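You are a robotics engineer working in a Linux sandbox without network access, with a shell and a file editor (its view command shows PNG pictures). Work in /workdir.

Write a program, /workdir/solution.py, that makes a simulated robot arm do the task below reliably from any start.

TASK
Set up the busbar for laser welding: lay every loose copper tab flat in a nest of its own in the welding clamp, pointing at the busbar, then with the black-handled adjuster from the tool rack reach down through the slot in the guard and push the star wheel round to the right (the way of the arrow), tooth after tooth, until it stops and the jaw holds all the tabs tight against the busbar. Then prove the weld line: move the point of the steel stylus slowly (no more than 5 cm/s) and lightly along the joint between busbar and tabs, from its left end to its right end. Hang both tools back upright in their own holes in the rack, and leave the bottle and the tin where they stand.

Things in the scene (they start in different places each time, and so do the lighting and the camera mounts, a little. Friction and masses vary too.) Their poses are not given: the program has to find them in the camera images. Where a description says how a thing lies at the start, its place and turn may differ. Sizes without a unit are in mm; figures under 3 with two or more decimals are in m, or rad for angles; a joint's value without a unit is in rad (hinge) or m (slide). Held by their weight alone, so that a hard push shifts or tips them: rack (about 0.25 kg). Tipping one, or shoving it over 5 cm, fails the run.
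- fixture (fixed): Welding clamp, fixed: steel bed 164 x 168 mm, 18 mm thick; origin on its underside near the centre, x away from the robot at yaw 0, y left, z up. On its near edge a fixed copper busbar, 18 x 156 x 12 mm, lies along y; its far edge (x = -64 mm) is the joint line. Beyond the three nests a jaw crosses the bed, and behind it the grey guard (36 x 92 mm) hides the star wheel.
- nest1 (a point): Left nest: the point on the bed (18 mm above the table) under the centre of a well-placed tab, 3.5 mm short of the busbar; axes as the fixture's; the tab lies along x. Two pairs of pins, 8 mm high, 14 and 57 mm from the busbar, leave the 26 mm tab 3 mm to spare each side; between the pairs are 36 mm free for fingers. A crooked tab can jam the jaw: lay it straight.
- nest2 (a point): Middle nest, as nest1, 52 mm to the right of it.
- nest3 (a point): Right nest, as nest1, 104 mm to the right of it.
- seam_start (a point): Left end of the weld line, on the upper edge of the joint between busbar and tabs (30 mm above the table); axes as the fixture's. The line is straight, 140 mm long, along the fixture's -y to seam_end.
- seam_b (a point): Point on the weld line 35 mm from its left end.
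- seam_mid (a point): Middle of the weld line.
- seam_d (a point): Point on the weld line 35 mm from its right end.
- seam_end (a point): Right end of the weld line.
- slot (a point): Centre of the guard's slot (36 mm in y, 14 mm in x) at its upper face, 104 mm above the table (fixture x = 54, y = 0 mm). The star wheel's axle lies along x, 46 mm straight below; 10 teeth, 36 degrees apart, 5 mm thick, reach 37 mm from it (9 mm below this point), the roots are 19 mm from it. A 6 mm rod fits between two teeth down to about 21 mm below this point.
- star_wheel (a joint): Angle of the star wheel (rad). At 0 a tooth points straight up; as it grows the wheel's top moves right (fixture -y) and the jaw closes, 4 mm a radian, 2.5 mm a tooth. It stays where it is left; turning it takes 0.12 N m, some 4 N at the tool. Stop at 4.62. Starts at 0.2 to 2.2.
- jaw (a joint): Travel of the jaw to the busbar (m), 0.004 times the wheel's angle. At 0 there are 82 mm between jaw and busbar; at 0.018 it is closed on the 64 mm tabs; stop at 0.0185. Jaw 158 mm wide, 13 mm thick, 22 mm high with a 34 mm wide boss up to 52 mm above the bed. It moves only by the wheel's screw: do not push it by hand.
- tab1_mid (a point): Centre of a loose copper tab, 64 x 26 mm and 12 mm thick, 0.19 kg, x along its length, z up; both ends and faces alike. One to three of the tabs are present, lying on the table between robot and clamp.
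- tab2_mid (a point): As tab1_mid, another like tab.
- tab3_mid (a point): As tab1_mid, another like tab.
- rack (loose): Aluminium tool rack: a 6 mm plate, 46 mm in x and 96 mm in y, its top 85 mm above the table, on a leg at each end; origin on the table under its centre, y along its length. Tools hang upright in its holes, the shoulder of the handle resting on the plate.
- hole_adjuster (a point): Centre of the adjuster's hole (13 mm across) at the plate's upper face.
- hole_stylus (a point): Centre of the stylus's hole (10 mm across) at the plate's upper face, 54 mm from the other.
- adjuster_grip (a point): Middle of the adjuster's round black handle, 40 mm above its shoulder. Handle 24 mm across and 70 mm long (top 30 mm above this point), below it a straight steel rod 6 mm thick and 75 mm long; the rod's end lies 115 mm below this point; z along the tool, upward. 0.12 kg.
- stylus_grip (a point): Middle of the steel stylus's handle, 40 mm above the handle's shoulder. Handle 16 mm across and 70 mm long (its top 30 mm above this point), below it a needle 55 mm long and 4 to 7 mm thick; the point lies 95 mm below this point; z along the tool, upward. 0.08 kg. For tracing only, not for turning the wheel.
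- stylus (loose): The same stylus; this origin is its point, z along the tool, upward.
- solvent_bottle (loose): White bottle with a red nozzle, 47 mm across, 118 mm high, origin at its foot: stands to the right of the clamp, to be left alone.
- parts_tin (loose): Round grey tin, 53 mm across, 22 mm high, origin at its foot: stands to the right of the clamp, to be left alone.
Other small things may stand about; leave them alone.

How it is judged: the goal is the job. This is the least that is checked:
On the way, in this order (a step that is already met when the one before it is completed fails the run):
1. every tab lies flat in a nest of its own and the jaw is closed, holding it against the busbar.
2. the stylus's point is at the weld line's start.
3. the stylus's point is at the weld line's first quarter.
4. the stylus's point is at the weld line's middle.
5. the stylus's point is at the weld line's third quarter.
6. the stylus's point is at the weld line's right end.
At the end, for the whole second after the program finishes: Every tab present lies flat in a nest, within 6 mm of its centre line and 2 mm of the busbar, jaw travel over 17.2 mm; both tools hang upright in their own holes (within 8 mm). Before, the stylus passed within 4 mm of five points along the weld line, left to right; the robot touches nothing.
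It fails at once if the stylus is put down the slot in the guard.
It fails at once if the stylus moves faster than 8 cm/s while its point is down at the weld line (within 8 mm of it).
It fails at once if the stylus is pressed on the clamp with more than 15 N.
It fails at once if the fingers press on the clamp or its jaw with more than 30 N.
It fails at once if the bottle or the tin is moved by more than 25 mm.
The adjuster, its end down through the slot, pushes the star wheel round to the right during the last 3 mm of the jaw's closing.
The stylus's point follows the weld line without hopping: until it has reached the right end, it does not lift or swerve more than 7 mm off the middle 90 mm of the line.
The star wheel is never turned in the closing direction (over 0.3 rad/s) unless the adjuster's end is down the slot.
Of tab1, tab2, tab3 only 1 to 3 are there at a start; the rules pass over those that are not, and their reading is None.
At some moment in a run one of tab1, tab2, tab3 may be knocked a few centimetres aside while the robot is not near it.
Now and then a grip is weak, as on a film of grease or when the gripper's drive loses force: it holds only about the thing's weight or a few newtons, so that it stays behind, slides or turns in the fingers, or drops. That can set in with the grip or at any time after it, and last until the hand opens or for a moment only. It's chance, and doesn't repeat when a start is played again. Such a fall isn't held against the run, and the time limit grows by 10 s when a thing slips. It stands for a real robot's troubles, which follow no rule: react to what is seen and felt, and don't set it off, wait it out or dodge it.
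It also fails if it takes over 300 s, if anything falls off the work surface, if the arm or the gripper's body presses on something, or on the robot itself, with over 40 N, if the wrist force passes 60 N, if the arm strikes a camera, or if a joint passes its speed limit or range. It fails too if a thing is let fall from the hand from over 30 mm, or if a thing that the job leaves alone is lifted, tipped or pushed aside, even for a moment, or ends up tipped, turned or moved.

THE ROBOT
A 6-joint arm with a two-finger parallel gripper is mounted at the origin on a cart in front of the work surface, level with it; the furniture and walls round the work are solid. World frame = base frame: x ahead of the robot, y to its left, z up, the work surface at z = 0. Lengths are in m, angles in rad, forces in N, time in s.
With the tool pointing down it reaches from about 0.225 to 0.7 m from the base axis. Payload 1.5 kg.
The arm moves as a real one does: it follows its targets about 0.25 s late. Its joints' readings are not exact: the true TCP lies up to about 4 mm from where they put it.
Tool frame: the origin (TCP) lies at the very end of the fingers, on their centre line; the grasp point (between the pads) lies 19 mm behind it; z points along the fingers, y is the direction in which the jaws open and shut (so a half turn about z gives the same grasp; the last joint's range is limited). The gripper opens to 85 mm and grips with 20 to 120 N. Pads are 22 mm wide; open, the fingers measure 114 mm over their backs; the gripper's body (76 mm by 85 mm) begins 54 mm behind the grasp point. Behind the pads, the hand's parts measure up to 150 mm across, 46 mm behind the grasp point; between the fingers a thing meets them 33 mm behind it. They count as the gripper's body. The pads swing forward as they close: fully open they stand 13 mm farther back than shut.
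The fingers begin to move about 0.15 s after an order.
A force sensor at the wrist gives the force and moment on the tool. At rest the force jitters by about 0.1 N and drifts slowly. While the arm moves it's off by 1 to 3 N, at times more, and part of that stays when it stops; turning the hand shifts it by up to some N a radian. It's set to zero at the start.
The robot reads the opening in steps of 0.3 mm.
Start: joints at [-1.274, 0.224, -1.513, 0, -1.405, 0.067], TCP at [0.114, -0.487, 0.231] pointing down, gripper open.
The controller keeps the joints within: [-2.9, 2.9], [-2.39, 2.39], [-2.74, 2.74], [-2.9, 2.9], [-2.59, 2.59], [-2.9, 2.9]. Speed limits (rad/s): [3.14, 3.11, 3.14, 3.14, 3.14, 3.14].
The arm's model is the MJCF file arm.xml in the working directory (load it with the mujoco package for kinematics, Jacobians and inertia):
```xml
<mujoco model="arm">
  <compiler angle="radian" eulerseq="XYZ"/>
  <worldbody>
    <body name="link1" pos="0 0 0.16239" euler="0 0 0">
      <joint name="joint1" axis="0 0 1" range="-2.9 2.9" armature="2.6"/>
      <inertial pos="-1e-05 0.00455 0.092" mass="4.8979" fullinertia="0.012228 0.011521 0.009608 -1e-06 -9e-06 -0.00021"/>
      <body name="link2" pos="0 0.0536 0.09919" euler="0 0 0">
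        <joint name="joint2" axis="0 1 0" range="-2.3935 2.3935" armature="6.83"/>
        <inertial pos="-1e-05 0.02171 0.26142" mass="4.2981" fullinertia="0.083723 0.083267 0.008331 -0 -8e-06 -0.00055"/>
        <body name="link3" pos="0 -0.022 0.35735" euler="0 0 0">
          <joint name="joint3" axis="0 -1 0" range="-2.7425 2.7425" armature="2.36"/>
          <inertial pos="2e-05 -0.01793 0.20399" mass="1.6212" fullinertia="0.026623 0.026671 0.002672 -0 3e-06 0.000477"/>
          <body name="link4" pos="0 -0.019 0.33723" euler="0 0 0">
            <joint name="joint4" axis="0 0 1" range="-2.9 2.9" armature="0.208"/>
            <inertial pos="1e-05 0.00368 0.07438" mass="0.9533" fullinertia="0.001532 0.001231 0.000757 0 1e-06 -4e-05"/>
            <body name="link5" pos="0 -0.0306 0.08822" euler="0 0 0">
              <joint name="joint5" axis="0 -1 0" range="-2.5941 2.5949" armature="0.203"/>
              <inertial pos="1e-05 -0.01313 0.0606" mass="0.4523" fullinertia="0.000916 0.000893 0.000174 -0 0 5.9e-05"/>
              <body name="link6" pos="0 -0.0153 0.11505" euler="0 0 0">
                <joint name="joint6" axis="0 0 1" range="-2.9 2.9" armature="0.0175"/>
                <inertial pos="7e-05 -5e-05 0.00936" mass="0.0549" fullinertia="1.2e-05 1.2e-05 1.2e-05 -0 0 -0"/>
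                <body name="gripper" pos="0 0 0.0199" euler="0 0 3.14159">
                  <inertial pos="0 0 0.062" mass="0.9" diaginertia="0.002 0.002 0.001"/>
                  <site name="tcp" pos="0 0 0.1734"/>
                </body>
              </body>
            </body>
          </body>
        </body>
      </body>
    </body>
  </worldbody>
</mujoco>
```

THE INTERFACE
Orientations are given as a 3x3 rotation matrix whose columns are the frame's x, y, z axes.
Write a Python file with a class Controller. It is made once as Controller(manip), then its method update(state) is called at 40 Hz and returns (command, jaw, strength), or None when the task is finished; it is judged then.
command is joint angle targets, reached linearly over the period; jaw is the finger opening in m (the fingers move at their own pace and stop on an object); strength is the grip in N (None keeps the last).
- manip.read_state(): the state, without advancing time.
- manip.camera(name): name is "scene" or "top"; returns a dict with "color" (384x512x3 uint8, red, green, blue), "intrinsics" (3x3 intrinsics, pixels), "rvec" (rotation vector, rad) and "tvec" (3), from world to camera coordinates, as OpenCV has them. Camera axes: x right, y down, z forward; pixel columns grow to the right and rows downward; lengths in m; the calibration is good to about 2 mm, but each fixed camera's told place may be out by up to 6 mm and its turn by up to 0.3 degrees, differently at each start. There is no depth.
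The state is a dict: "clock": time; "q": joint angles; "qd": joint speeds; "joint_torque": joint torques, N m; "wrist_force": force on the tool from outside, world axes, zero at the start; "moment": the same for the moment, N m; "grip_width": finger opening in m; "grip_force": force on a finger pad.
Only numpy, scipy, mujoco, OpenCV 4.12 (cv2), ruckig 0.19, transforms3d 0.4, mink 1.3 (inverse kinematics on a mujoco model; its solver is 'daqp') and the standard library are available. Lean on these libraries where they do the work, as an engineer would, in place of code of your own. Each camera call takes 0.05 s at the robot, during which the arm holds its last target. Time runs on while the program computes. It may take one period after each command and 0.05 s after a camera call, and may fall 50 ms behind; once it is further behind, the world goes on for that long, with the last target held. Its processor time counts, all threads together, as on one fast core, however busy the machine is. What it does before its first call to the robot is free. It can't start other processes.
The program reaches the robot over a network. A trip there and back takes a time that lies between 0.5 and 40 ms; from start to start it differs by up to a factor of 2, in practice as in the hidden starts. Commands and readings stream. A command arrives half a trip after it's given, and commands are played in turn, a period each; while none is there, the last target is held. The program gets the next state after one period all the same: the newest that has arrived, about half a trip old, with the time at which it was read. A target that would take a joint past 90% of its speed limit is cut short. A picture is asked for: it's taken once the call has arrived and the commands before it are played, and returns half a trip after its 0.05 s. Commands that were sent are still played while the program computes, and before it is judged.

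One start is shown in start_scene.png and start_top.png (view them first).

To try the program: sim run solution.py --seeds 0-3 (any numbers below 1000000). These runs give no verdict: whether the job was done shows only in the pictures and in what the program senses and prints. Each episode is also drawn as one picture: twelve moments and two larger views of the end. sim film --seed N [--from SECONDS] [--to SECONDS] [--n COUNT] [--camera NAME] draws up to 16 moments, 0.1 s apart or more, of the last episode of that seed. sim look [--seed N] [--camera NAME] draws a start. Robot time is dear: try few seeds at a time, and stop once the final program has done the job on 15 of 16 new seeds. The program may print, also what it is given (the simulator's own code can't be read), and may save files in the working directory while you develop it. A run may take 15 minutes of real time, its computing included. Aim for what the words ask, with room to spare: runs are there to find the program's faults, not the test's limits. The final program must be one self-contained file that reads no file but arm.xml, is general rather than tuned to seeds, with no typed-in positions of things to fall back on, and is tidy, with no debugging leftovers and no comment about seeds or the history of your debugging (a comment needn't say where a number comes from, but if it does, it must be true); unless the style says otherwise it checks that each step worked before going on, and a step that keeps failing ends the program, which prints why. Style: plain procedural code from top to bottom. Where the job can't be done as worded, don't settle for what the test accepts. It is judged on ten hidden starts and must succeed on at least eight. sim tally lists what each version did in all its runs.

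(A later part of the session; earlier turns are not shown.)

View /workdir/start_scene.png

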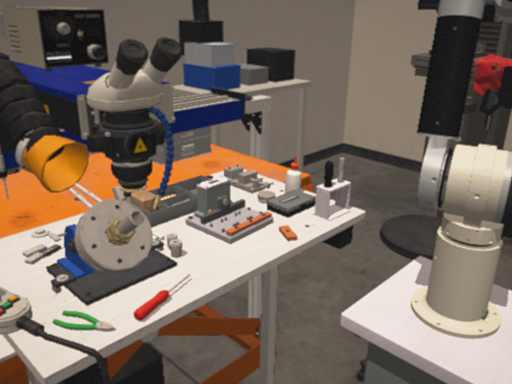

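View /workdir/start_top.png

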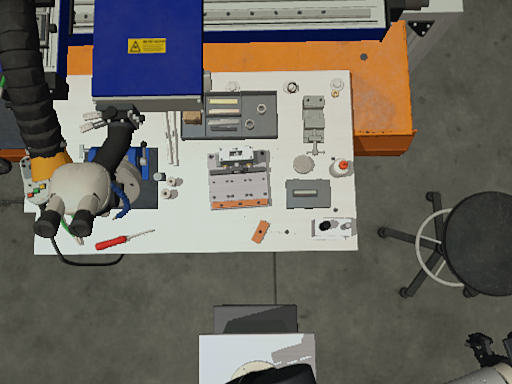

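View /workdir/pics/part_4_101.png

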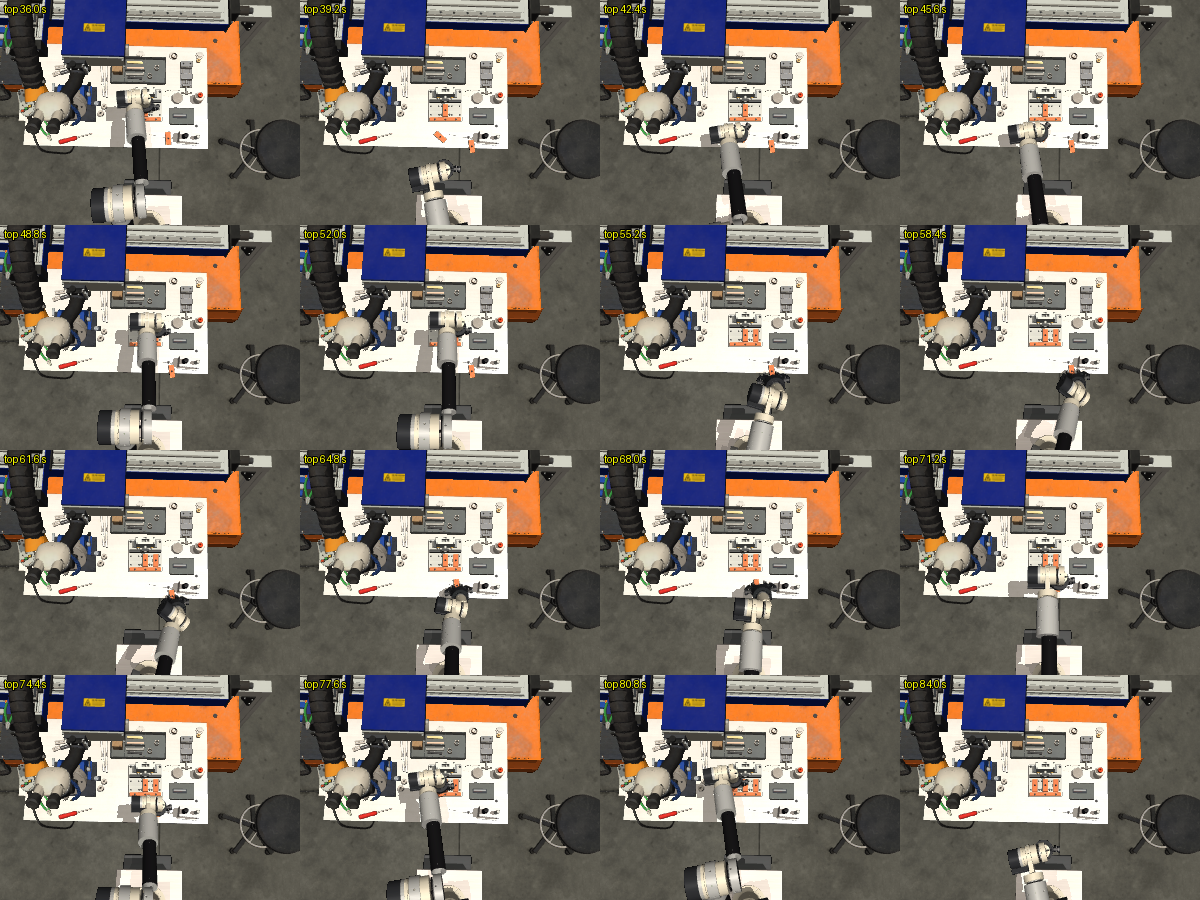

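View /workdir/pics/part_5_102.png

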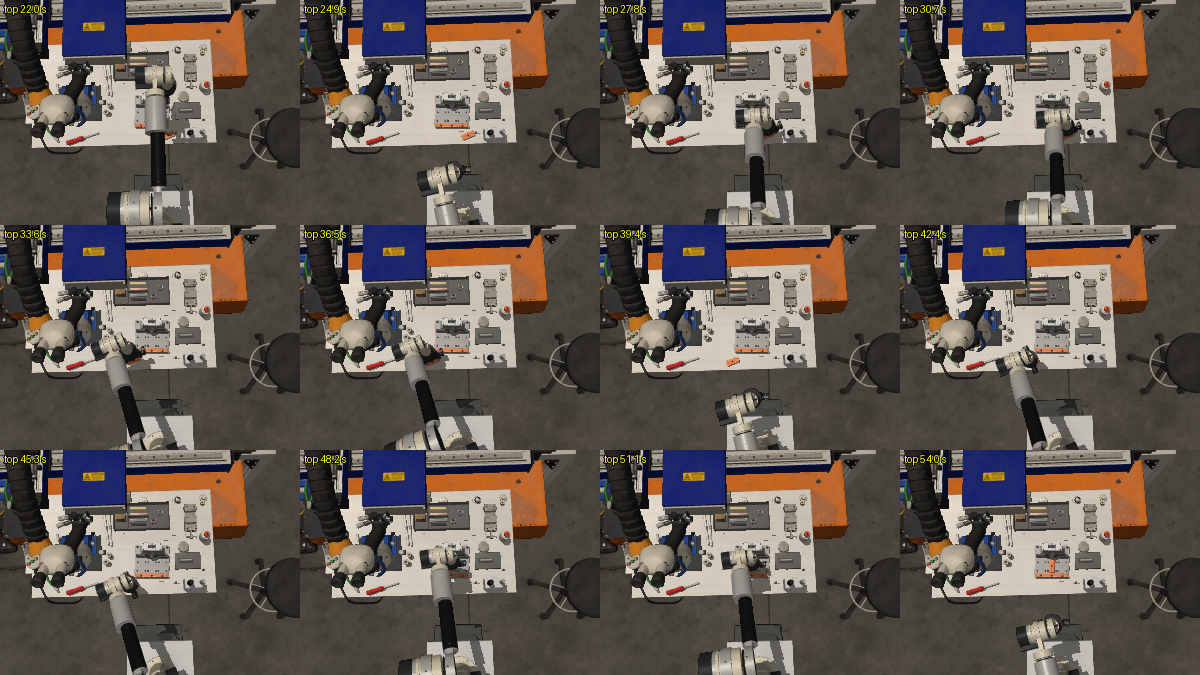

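```bash
cd /workdir && time sim run solution.py --seeds 104-109
```

```text
seed 104: ran (145.04 s, 1.78 s of it while the program computed)
  peaks (forces smoothed over 0.04 s; joint_speed as a share of its limit): {'wrist_N': 15.32, 'joint_speed': 0.85}
  printed:
      23.6 s  arm and camera differ by [ 6.5  2.4 -0.4] mm and 0.58 degrees
      25.4 s  0 of 1 tabs seated
      40.1 s  1 of 1 tabs seated
      82.1 s  the wheel has stopped, in stroke 5
      97.5 s  1 of 1 tabs tight against the busbar, gaps [0.8] mm
     128.9 s  weld line traced with 2.0 N, at most 2.8 N
     143.7 s  done; both tools hang in the rack
seed 105: ran (176.61 s, 2.16 s of it while the program computed)
  peaks (forces smoothed over 0.04 s; joint_speed as a share of its limit): {'wrist_N': 17.0, 'joint_speed': 0.85}
  printed:
      21.6 s  arm and camera differ by [-5.6 -5.6 -0.4] mm and 0.50 degrees
      23.6 s  0 of 2 tabs seated
      37.2 s  1 of 2 tabs seated
      52.9 s  2 of 2 tabs seated
      58.1 s  the grip on the adjuster is failing
     113.9 s  the wheel has stopped, in stroke 7
     129.3 s  2 of 2 tabs tight against the busbar, gaps [0.6 0. ] mm
     160.6 s  weld line traced with 1.8 N, at most 3.1 N
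     175.2 s  done; both tools hang in the rack
seed 106: ran (229.68 s, 4.4 s of it while the program computed)
  peaks (forces smoothed over 0.04 s; joint_speed as a share of its limit): {'wrist_N': 15.12, 'joint_speed': 0.81}
  printed:
      23.7 s  arm and camera differ by [ 1.7  7.2 -0.4] mm and 0.53 degrees
      25.7 s  0 of 3 tabs seated
      40.2 s  1 of 3 tabs seated
      56.1 s  1 of 3 tabs seated
      66.5 s  the tab has slipped from the fingers
      69.4 s  1 of 3 tabs seated
      82.7 s  2 of 3 tabs seated
      97.9 s  2 of 3 tabs seated
     112.5 s  3 of 3 tabs seated
     167.2 s  the wheel has stopped, in stroke 7
     182.4 s  3 of 3 tabs tight against the busbar, gaps [-0.6 -0.5 -0.8] mm
     213.7 s  weld line traced with 1.9 N, at most 2.7 N
     228.3 s  done; both tools hang in the rack
seed 107: ran (154.98 s, 1.67 s of it while the program computed)
  peaks (forces smoothed over 0.04 s; joint_speed as a share of its limit): {'wrist_N': 14.67, 'joint_speed': 0.85}
  printed:
      24.0 s  arm and camera differ by [ 0.3  8.4 -0.4] mm and 0.40 degrees
      26.0 s  0 of 1 tabs seated
      39.6 s  1 of 1 tabs seated
      92.1 s  the wheel has stopped, in stroke 7
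     107.6 s  1 of 1 tabs tight against the busbar, gaps [1.3] mm
     138.8 s  weld line traced with 1.7 N, at most 3.1 N
     153.6 s  done; both tools hang in the rack
seed 108: ran (187.2 s, 2.3 s of it while the program computed)
  peaks (forces smoothed over 0.04 s; joint_speed as a share of its limit): {'wrist_N': 15.48, 'joint_speed': 0.86}
  printed:
      23.2 s  arm and camera differ by [-0.6  7.9 -0.4] mm and -0.11 degrees
      25.2 s  0 of 3 tabs seated
      39.4 s  1 of 3 tabs seated
      53.4 s  2 of 3 tabs seated
      68.3 s  2 of 3 tabs seated
      82.2 s  3 of 3 tabs seated
     123.9 s  the wheel has stopped, in stroke 5
     139.3 s  3 of 3 tabs tight against the busbar, gaps [0.7 0.1 1.1] mm
     171.0 s  weld line traced with 2.0 N, at most 2.5 N
     185.8 s  done; both tools hang in the rack
seed 109: ran (173.12 s, 2.14 s of it while the program computed)
  peaks (forces smoothed over 0.04 s; joint_speed as a share of its limit): {'wrist_N': 15.96, 'joint_speed': 0.85}
  printed:
      24.4 s  arm and camera differ by [ 2.6 12.5 -0.4] mm and 0.25 degrees
      26.4 s  0 of 3 tabs seated
      40.6 s  1 of 3 tabs seated
      54.0 s  2 of 3 tabs seated
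      67.2 s  3 of 3 tabs seated
     110.4 s  the wheel has stopped, in stroke 5
     125.7 s  3 of 3 tabs tight against the busbar, gaps [-0.1  0.5  0.1] mm
     157.1 s  weld line traced with 1.9 N, at most 2.5 N
     171.8 s  done; both tools hang in the rack
seed 104 drawn, picture: /workdir/pics/film_50_104.png
seed 105 drawn, picture: /workdir/pics/film_50_105.png
seed 106 drawn, picture: /workdir/pics/film_50_106.png
seed 107 drawn, picture: /workdir/pics/film_50_107.png
seed 108 drawn, picture: /workdir/pics/film_50_108.png
seed 109 drawn, picture: /workdir/pics/film_50_109.png
6 run

real	9m18.767s
user	0m0.047s
sys	0m0.019s
```

```bash
cd /workdir && sim film --seed 106 --from 39 --to 99 --n 16 --camera top; sim film --seed 106 --from 60 --to 67.5 --n 16 --camera scene; sim film --seed 108 --from 24 --to 69 --n 16 --camera top
```

View /workdir/pics/film_50_106.png

```text
picture: /workdir/pics/part_6_106.png
picture: /workdir/pics/part_7_106.png
picture: /workdir/pics/part_8_108.png
```

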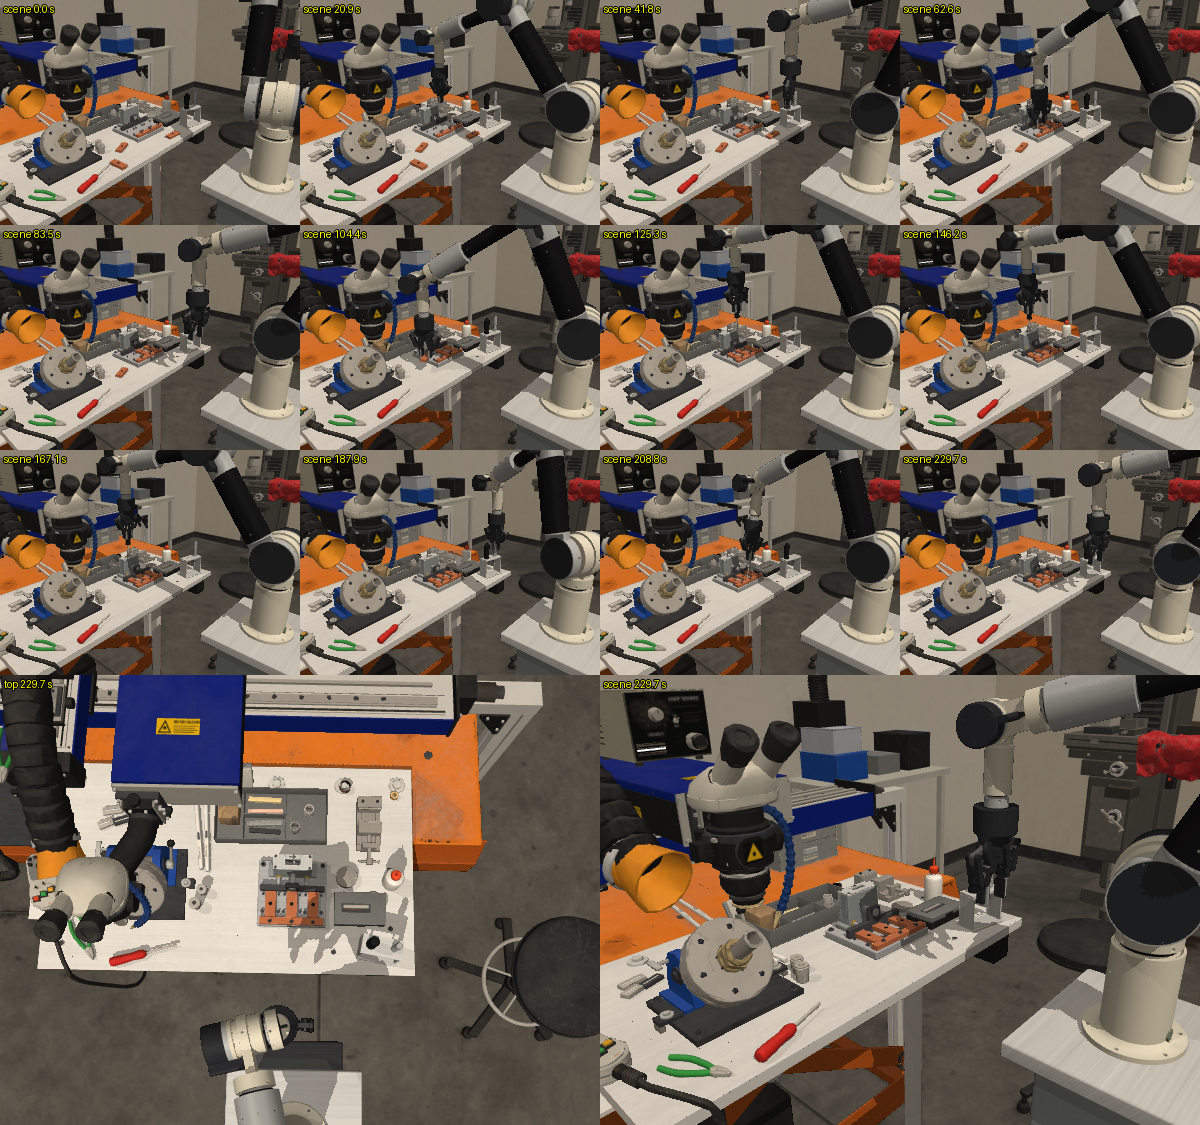

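View /workdir/pics/part_6_106.png

View /workdir/pics/part_7_106.png

View /workdir/pics/part_8_108.png

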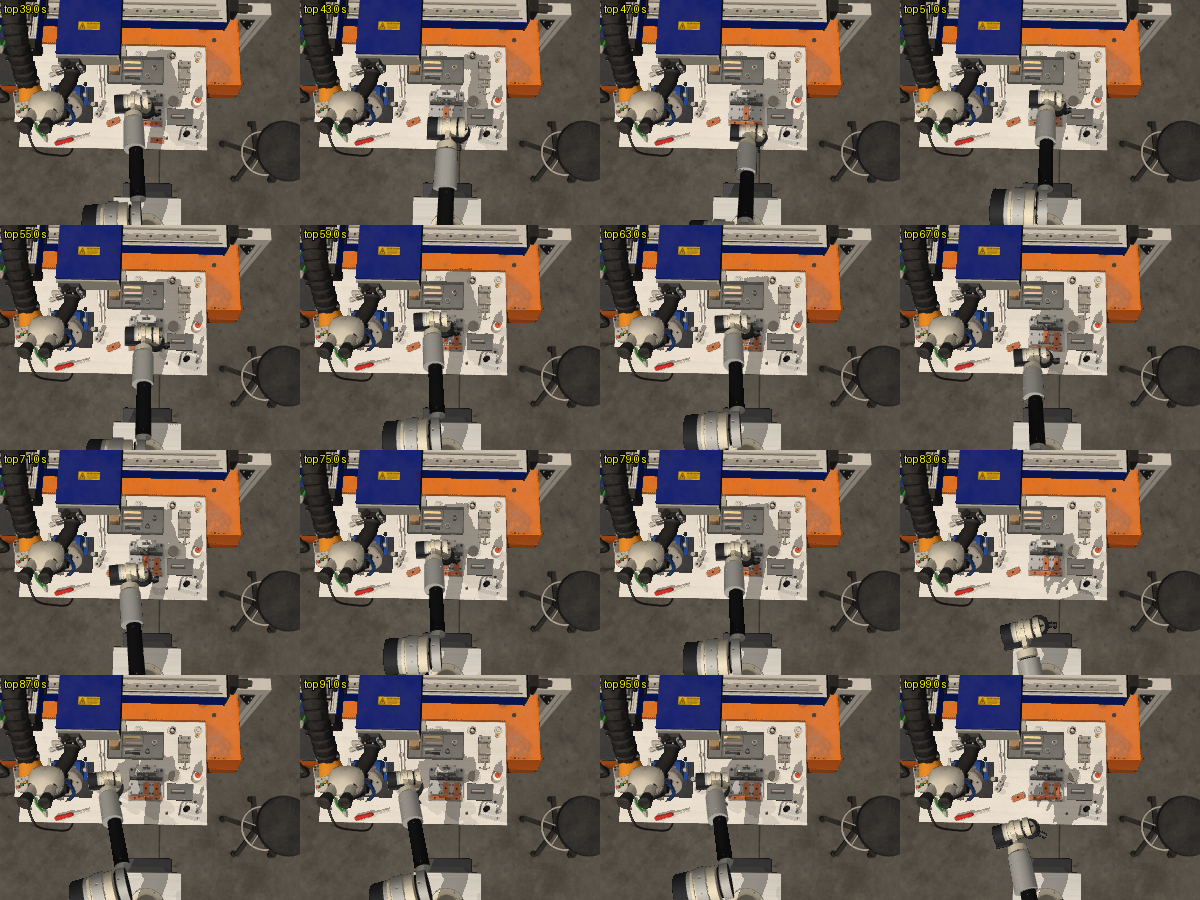

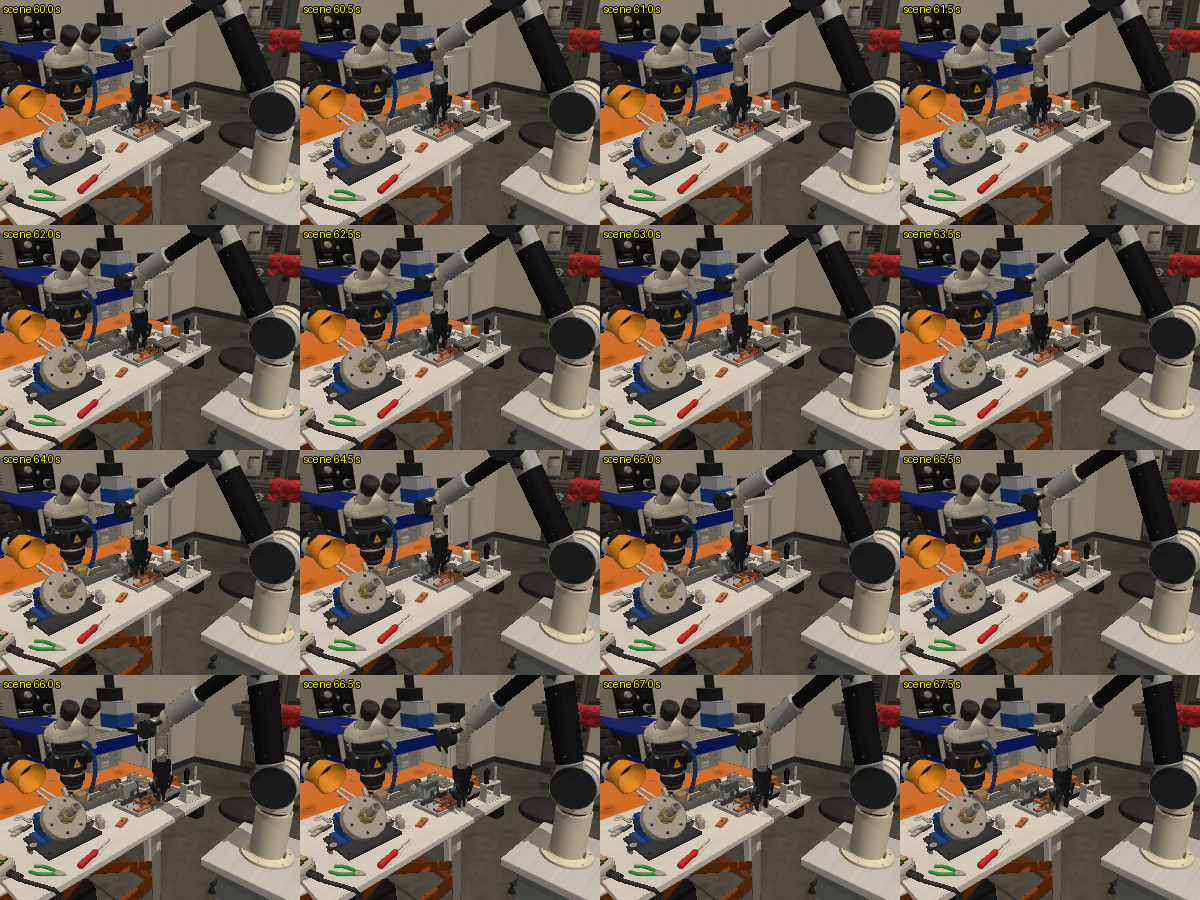

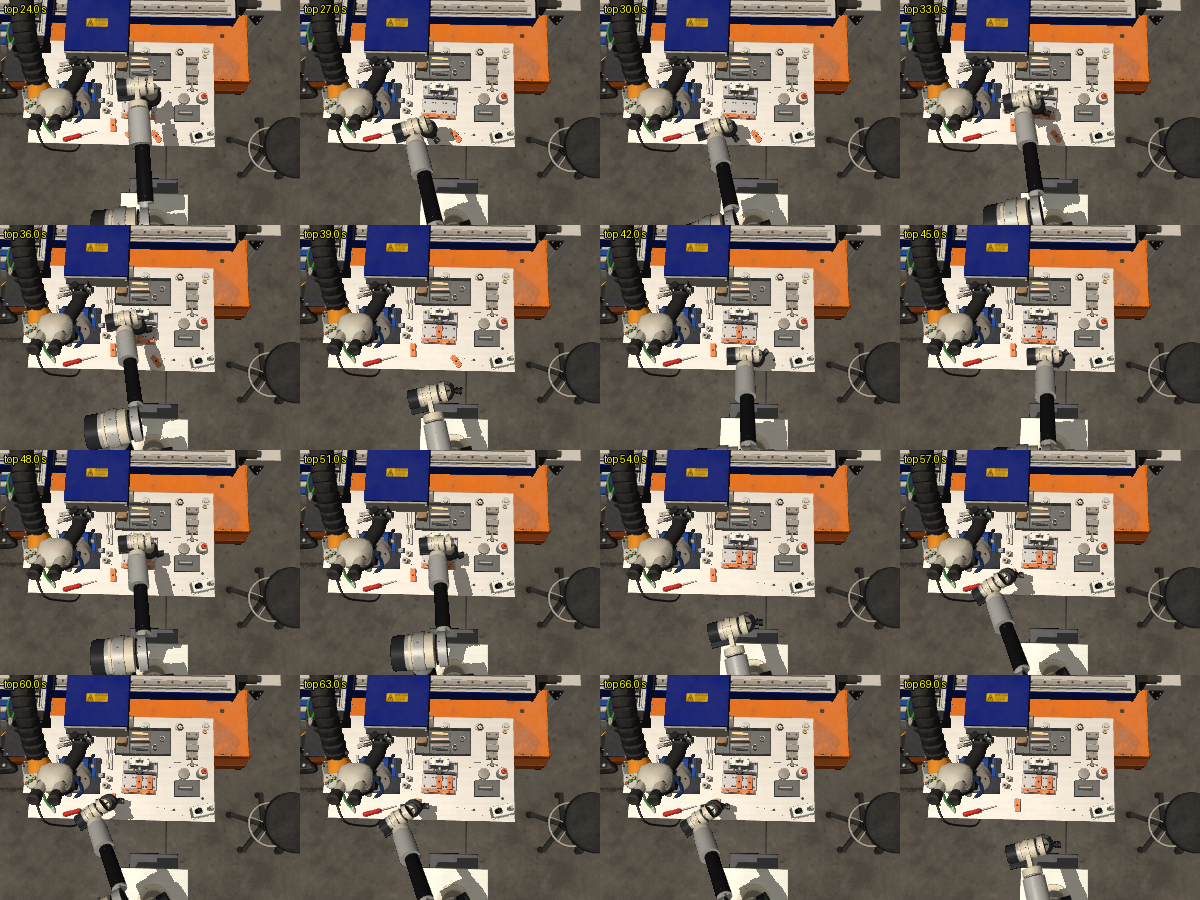

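```bash
cd /workdir && cat solution.py dev/wrap.py > dev/run.py && cat >> dev/run.py <<'EOF'

_lt=lift_tab
def lift_tab(bot,g):
    say(bot,f"   grasp {np.round(to_frame(bot.clamp,g.pose[:3])*1e3,1)} yaw {np.degrees(g.pose[3]-bot.clamp[2]):.0f} pitch {g.pose[4]} plain {g.plain} merit {g.merit:.4f} floor {g.tab.floor}")
    yield from _lt(bot,g)
    say(bot,f"   lifted z {bot.pose[2]*1e3:.1f} width {bot.state['grip_width']:.4f} force {bot.state['grip_force']:.1f}")
def use_tool(bot,tool,work):
    raise Failure("dev stop")
    yield
EOF
sim run dev/run.py --seeds 106; cat dev/nest.py dev/pl.py
```

```text
seed 106: ran (115.87 s, 3.19 s of it while the program computed)
  peaks (forces smoothed over 0.04 s; joint_speed as a share of its limit): {'wrist_N': 16.68, 'joint_speed': 0.62}
  printed:
       0.0 s     [([-154.5, 250.6], 5.0), ([-71.1, 160.2], -66.1), ([-153.3, -59.2], 87.5)]
      23.3 s  arm and camera differ by [ 1.7  7.2 -0.4] mm and 0.52 degrees
      25.3 s     [([-154.5, 250.6], 5.0), ([-71.1, 160.2], -66.1), ([-153.5, -59.0], 87.8)]
      25.3 s  0 of 3 tabs seated
      25.3 s     grasp [-154.5  250.6    3. ] yaw 5 pitch 0.0 plain True merit 0.0030 floor 0.0
      31.1 s     lifted z 15.0 width 0.0251 force 29.6
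      39.7 s     [([-28.7, -0.1], -0.1), ([-71.1, 160.2], -66.1), ([-153.4, -59.1], 87.2)]
      39.7 s  1 of 3 tabs seated
      39.7 s     grasp [-153.4  -59.1    3. ] yaw 87 pitch 0.0 plain True merit 0.0030 floor 0.0
      46.4 s     lifted z 15.0 width 0.0251 force 29.6
      55.6 s     [([-28.1, -51.8], 0.1), ([-71.1, 160.2], -66.1), ([-18.4, 2.7], -0.3)]
      55.6 s  1 of 3 tabs seated
      55.6 s     grasp [-18.4   2.7  28. ] yaw -0 pitch 0.0 plain False merit -0.0004 floor 0.018
      63.9 s     lifted z 40.0 width 0.0248 force 19.8
      71.3 s     [([-142.2, 0.7], -0.0), ([-28.1, -51.8], 0.0), ([-71.1, 160.2], -66.1)]
      71.3 s  1 of 3 tabs seated
      71.3 s     grasp [-142.2    0.7    3. ] yaw -0 pitch 0.0 plain True merit 0.0030 floor 0.0
      76.7 s     lifted z 15.0 width 0.0251 force 29.7
      84.7 s     [([-29.7, -0.1], -0.5), ([-28.1, -51.8], 0.0), ([-71.1, 160.2], -66.1)]
      84.7 s  2 of 3 tabs seated
      84.7 s     grasp [-71.1 160.2   4.5] yaw -66 pitch 0.2 plain False merit -0.0004 floor 0.0
      92.1 s     lifted z 16.5 width 0.0251 force 29.6
      99.7 s     [([-29.7, -0.1], -0.5), ([-28.1, -51.8], 0.0), ([-71.1, 135.5], -66.0)]
      99.7 s  2 of 3 tabs seated
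      99.7 s     grasp [-71.1 135.5   3. ] yaw -66 pitch 0.0 plain True merit 0.0030 floor 0.0
     105.3 s     lifted z 15.0 width 0.0251 force 29.9
     114.3 s     [([-29.7, -0.1], -0.5), ([-28.1, -51.8], 0.1), ([-28.6, 51.9], -0.2)]
     114.3 s  3 of 3 tabs seated
     114.3 s  giving up: dev stop
    /workdir/data/r717_097.pkl
seed 106 drawn, picture: /workdir/pics/film_51_106.png
1 run
import sys;sys.path.insert(0,'.')
from solution import *
import pickle
L,P,I=pickle.load(open(sys.argv[1],'rb'));ims=[]
tops=[p for p in P if p[1]=='top']
for t,n,pose,off,c in [tops[int(k)] for k in sys.argv[2:]]:
    c['R']=cv2.Rodrigues(c['rvec'])[0]
    X,Y=np.meshgrid(np.arange(.05,-.1,-.0002),np.arange(.09,-.09,-.0002),indexing='ij')
    uv=project(c,to_world(I['clamp'],np.stack([X,Y,X*0+.03],-1))).astype(np.float32)
    im=cv2.remap(c['color'],uv[...,0],uv[...,1],cv2.INTER_CUBIC)[...,::-1].copy()
    for y in NEST_YS: cv2.rectangle(im,(int((.09-y-.013)/.0002),250),(int((.09-y+.013)/.0002),570),(255,0,0),1)
    cv2.putText(im,'%.1f'%t,(5,25),0,.8,(0,0,255),2);ims.append(im)
cv2.imwrite('/tmp/a.png',np.hstack(ims))
import sys;sys.path.insert(0,'dev')
from plot import *;import pickle
L,P,I=pickle.load(open(sys.argv[1],'rb'));a,b=map(float,sys.argv[2:4]);L=L[(L[:,0]>a)&(L[:,0]<b)]
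c=I['clamp'];R=np.array([[np.cos(c[2]),-np.sin(c[2]),0],[np.sin(c[2]),np.cos(c[2]),0],[0,0,1]])
p=(L[:,4:7]-np.r_[c[:2],0])@R*1e3
plot(L[:,0],[('xy',p[:,:2]),('z',p[:,2]),('F',L[:,7:10]@R),('Fc',np.clip(L[:,7:10]@R,-4,4)),('M',np.clip(L[:,10:13]@R,-2,2)),('w',L[:,13]*1e3),('gf',L[:,14])],H=190)
```

```bash
cd /workdir && python dev/pl.py data/r717_097.pkl 61 70 && python dev/nest.py data/r717_097.pkl 2 3 && cat dev/off.py
```

View /tmp/p.png

View /tmp/a.png

```text
import sys;sys.path.insert(0,'.')
from solution import *
import pickle,time
class M:
    def __init__(s,d): s.d=d
    def read_state(s): return s.d['state']
    def camera(s,n): return s.d[n][0]
def load(s):
    bot=make_bot(M(pickle.load(open(f'data/s{s}.pkl','rb'))));cam=picture(bot,'top')
    bot.clamp,bot.copper=find_clamp(cam);find_rack(bot,cam);return bot,cam
if __name__=='__main__':
  cv2.setNumThreads(1)
  for s in range(16):
    t=time.process_time();bot,cam=load(s);t1=time.process_time();tabs=find_tabs(bot,cam);t2=time.process_time()
    print(s,bot.clamp.round(4),round(float(bot.copper),2),bot.rack.round(3),'%.1f'%(np.linalg.norm(bot.adjuster.hole-bot.stylus.hole)*1e3),register_scene(bot,picture(bot,'scene')).round(1),'%.2f %.2f'%(t1-t,t2-t1))
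    for tab in tabs:
        o=[t for t in tabs if t is not tab];g=plan_grasp(bot,cam,tab,o);print('    ',tab.frame.round(4),g.plain,round(g.merit,4),'' if g.plain else (g.pose.round(3),free_spot(bot,cam,tab,o).round(3)))
```

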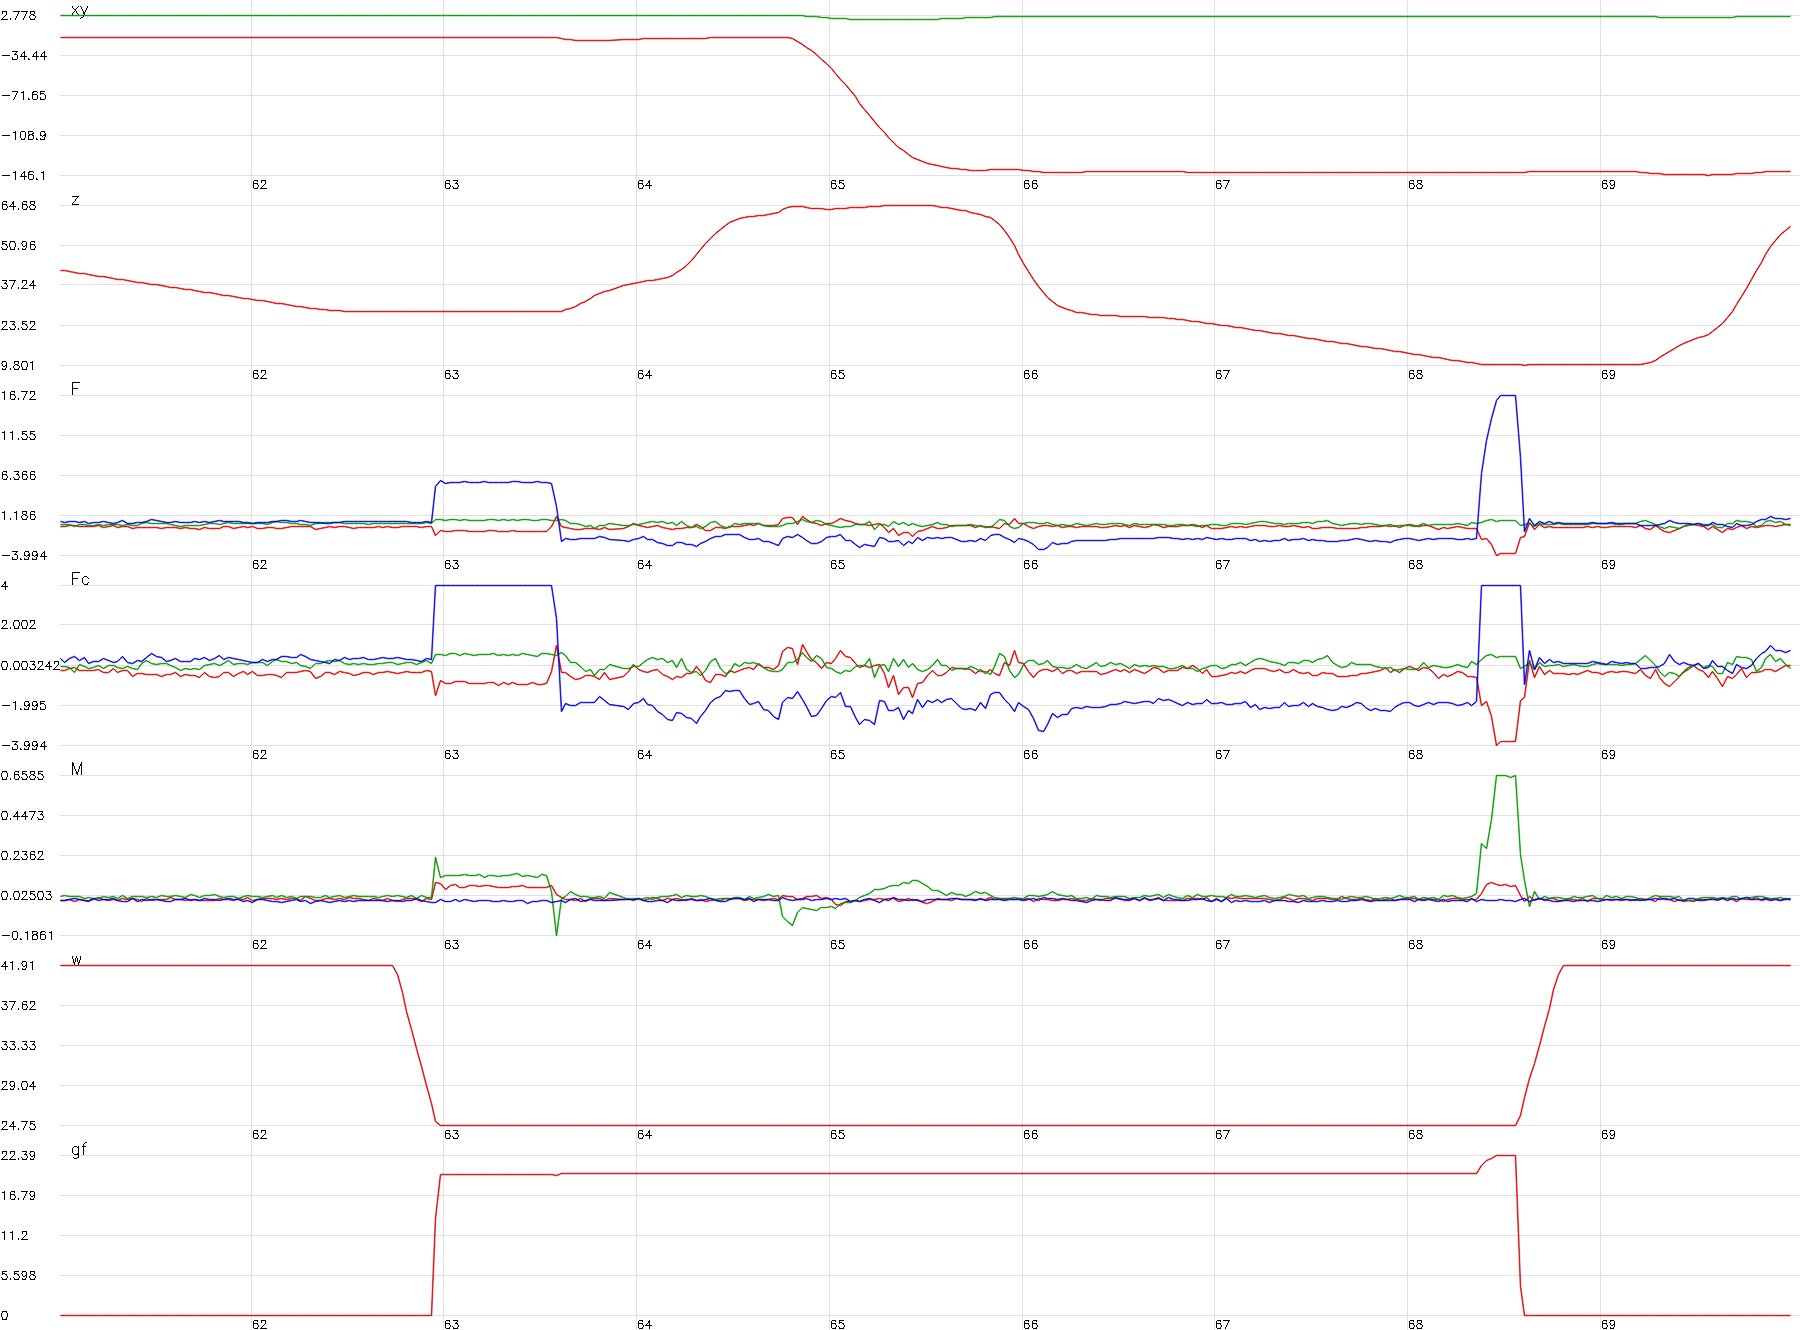

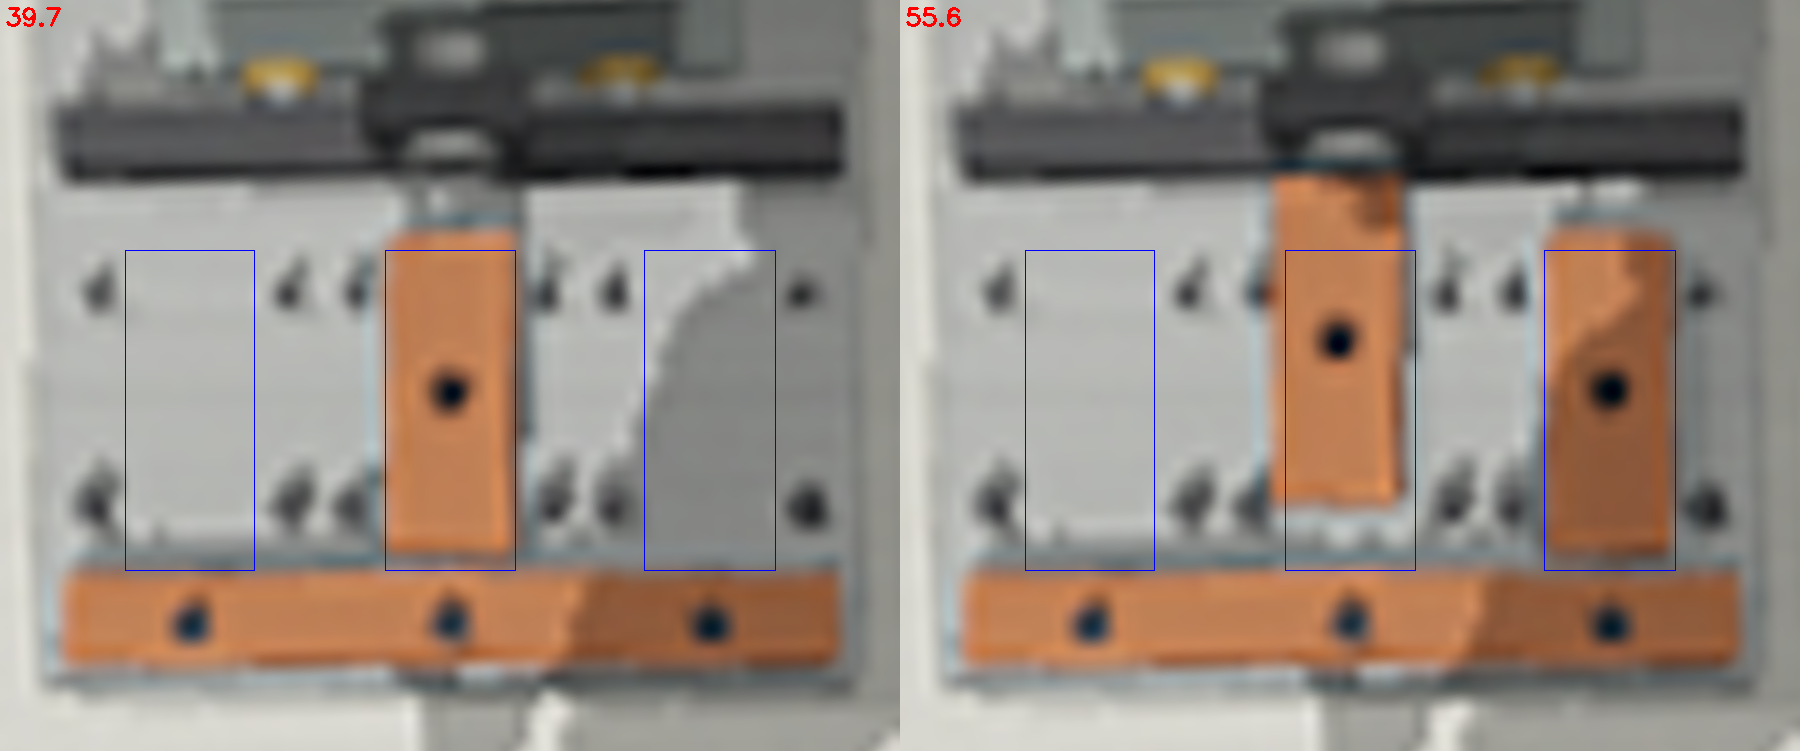

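```bash
cd /workdir && cmp solution.py dev/v5.py && time sim run solution.py --seeds 110-115
```

```text
seed 110: ran (178.05 s, 2.12 s of it while the program computed)
  peaks (forces smoothed over 0.04 s; joint_speed as a share of its limit): {'wrist_N': 16.03, 'joint_speed': 0.84}
  printed:
      24.4 s  arm and camera differ by [10.3  5.1 -0.5] mm and 0.15 degrees
      26.4 s  0 of 3 tabs seated
      40.5 s  1 of 3 tabs seated
      54.0 s  2 of 3 tabs seated
      68.7 s  3 of 3 tabs seated
     115.7 s  the wheel has stopped, in stroke 6
     130.9 s  3 of 3 tabs tight against the busbar, gaps [0.7 0.4 0.9] mm
     162.1 s  weld line traced with 2.0 N, at most 2.9 N
     176.7 s  done; both tools hang in the rack
seed 111: ran (193.85 s, 2.27 s of it while the program computed)
  peaks (forces smoothed over 0.04 s; joint_speed as a share of its limit): {'wrist_N': 14.88, 'joint_speed': 0.85}
  printed:
      23.7 s  arm and camera differ by [-0.4  9.1 -0.4] mm and 0.61 degrees
      25.7 s  0 of 2 tabs seated
      39.6 s  1 of 2 tabs seated
      45.9 s  the grip on the tab is failing
      49.3 s  1 of 2 tabs seated
      64.1 s  2 of 2 tabs seated
     118.3 s  the wheel has stopped, in stroke 7
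     133.8 s  2 of 2 tabs tight against the busbar, gaps [ 0.1 -0.1] mm
     139.8 s  the grip on the stylus is failing
     177.7 s  weld line traced with 1.8 N, at most 3.2 N
     192.5 s  done; both tools hang in the rack
seed 112: ran (218.39 s, 3.71 s of it while the program computed)
  peaks (forces smoothed over 0.04 s; joint_speed as a share of its limit): {'wrist_N': 17.23, 'joint_speed': 0.84}
  printed:
      22.2 s  arm and camera differ by [-1.9 -3.7 -0.4] mm and -0.16 degrees
      24.2 s  0 of 3 tabs seated
      39.1 s  1 of 3 tabs seated
      53.9 s  2 of 3 tabs seated
      61.5 s  the grip on the tab is failing
      64.6 s  2 of 3 tabs seated
      79.6 s  2 of 3 tabs seated
      93.6 s  3 of 3 tabs seated
     144.0 s  the wheel has stopped, in stroke 7
     159.3 s  3 of 3 tabs tight against the busbar, gaps [ 0.  -0.7  0.1] mm
     164.9 s  the grip on the stylus is failing
     202.3 s  weld line traced with 2.0 N, at most 2.5 N
     217.0 s  done; both tools hang in the rack
seed 113: ran (143.41 s, 1.54 s of it while the program computed)
  peaks (forces smoothed over 0.04 s; joint_speed as a share of its limit): {'wrist_N': 16.5, 'joint_speed': 0.77}
  printed:
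      22.0 s  arm and camera differ by [-6.   0.6 -0.5] mm and 0.35 degrees
      23.9 s  0 of 1 tabs seated
      38.7 s  1 of 1 tabs seated
      82.3 s  the wheel has stopped, in stroke 5
      97.1 s  1 of 1 tabs tight against the busbar, gaps [1.3] mm
     127.9 s  weld line traced with 1.8 N, at most 3.2 N
     142.1 s  done; both tools hang in the rack
seed 114: ran (158.59 s, 1.93 s of it while the program computed)
  peaks (forces smoothed over 0.04 s; joint_speed as a share of its limit): {'wrist_N': 15.43, 'joint_speed': 0.84}
  printed:
      24.4 s  arm and camera differ by [ 8.5  8.2 -0.5] mm and 0.41 degrees
      26.4 s  0 of 2 tabs seated
      40.6 s  1 of 2 tabs seated
      54.7 s  2 of 2 tabs seated
      96.6 s  the wheel has stopped, in stroke 5
     111.8 s  2 of 2 tabs tight against the busbar, gaps [0.2 0.9] mm
     142.8 s  weld line traced with 1.9 N, at most 3.4 N
     157.2 s  done; both tools hang in the rack
seed 115: ran (184.23 s, 2.3 s of it while the program computed)
  peaks (forces smoothed over 0.04 s; joint_speed as a share of its limit): {'wrist_N': 16.33, 'joint_speed': 0.85}
  printed:
      23.6 s  arm and camera differ by [ 2.9  4.8 -0.4] mm and 0.28 degrees
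      25.6 s  0 of 2 tabs seated
      39.9 s  1 of 3 tabs seated
      54.0 s  2 of 3 tabs seated
      68.8 s  3 of 3 tabs seated
     121.6 s  the wheel has stopped, in stroke 7
     136.8 s  3 of 3 tabs tight against the busbar, gaps [0.8 0.2 0.4] mm
     168.2 s  weld line traced with 2.3 N, at most 2.9 N
     182.9 s  done; both tools hang in the rack
seed 110 drawn, picture: /workdir/pics/film_57_110.png
seed 111 drawn, picture: /workdir/pics/film_57_111.png
seed 112 drawn, picture: /workdir/pics/film_57_112.png
seed 113 drawn, picture: /workdir/pics/film_57_113.png
seed 114 drawn, picture: /workdir/pics/film_57_114.png
seed 115 drawn, picture: /workdir/pics/film_57_115.png
6 run

real	10m19.435s
user	0m0.041s
sys	0m0.059s
```

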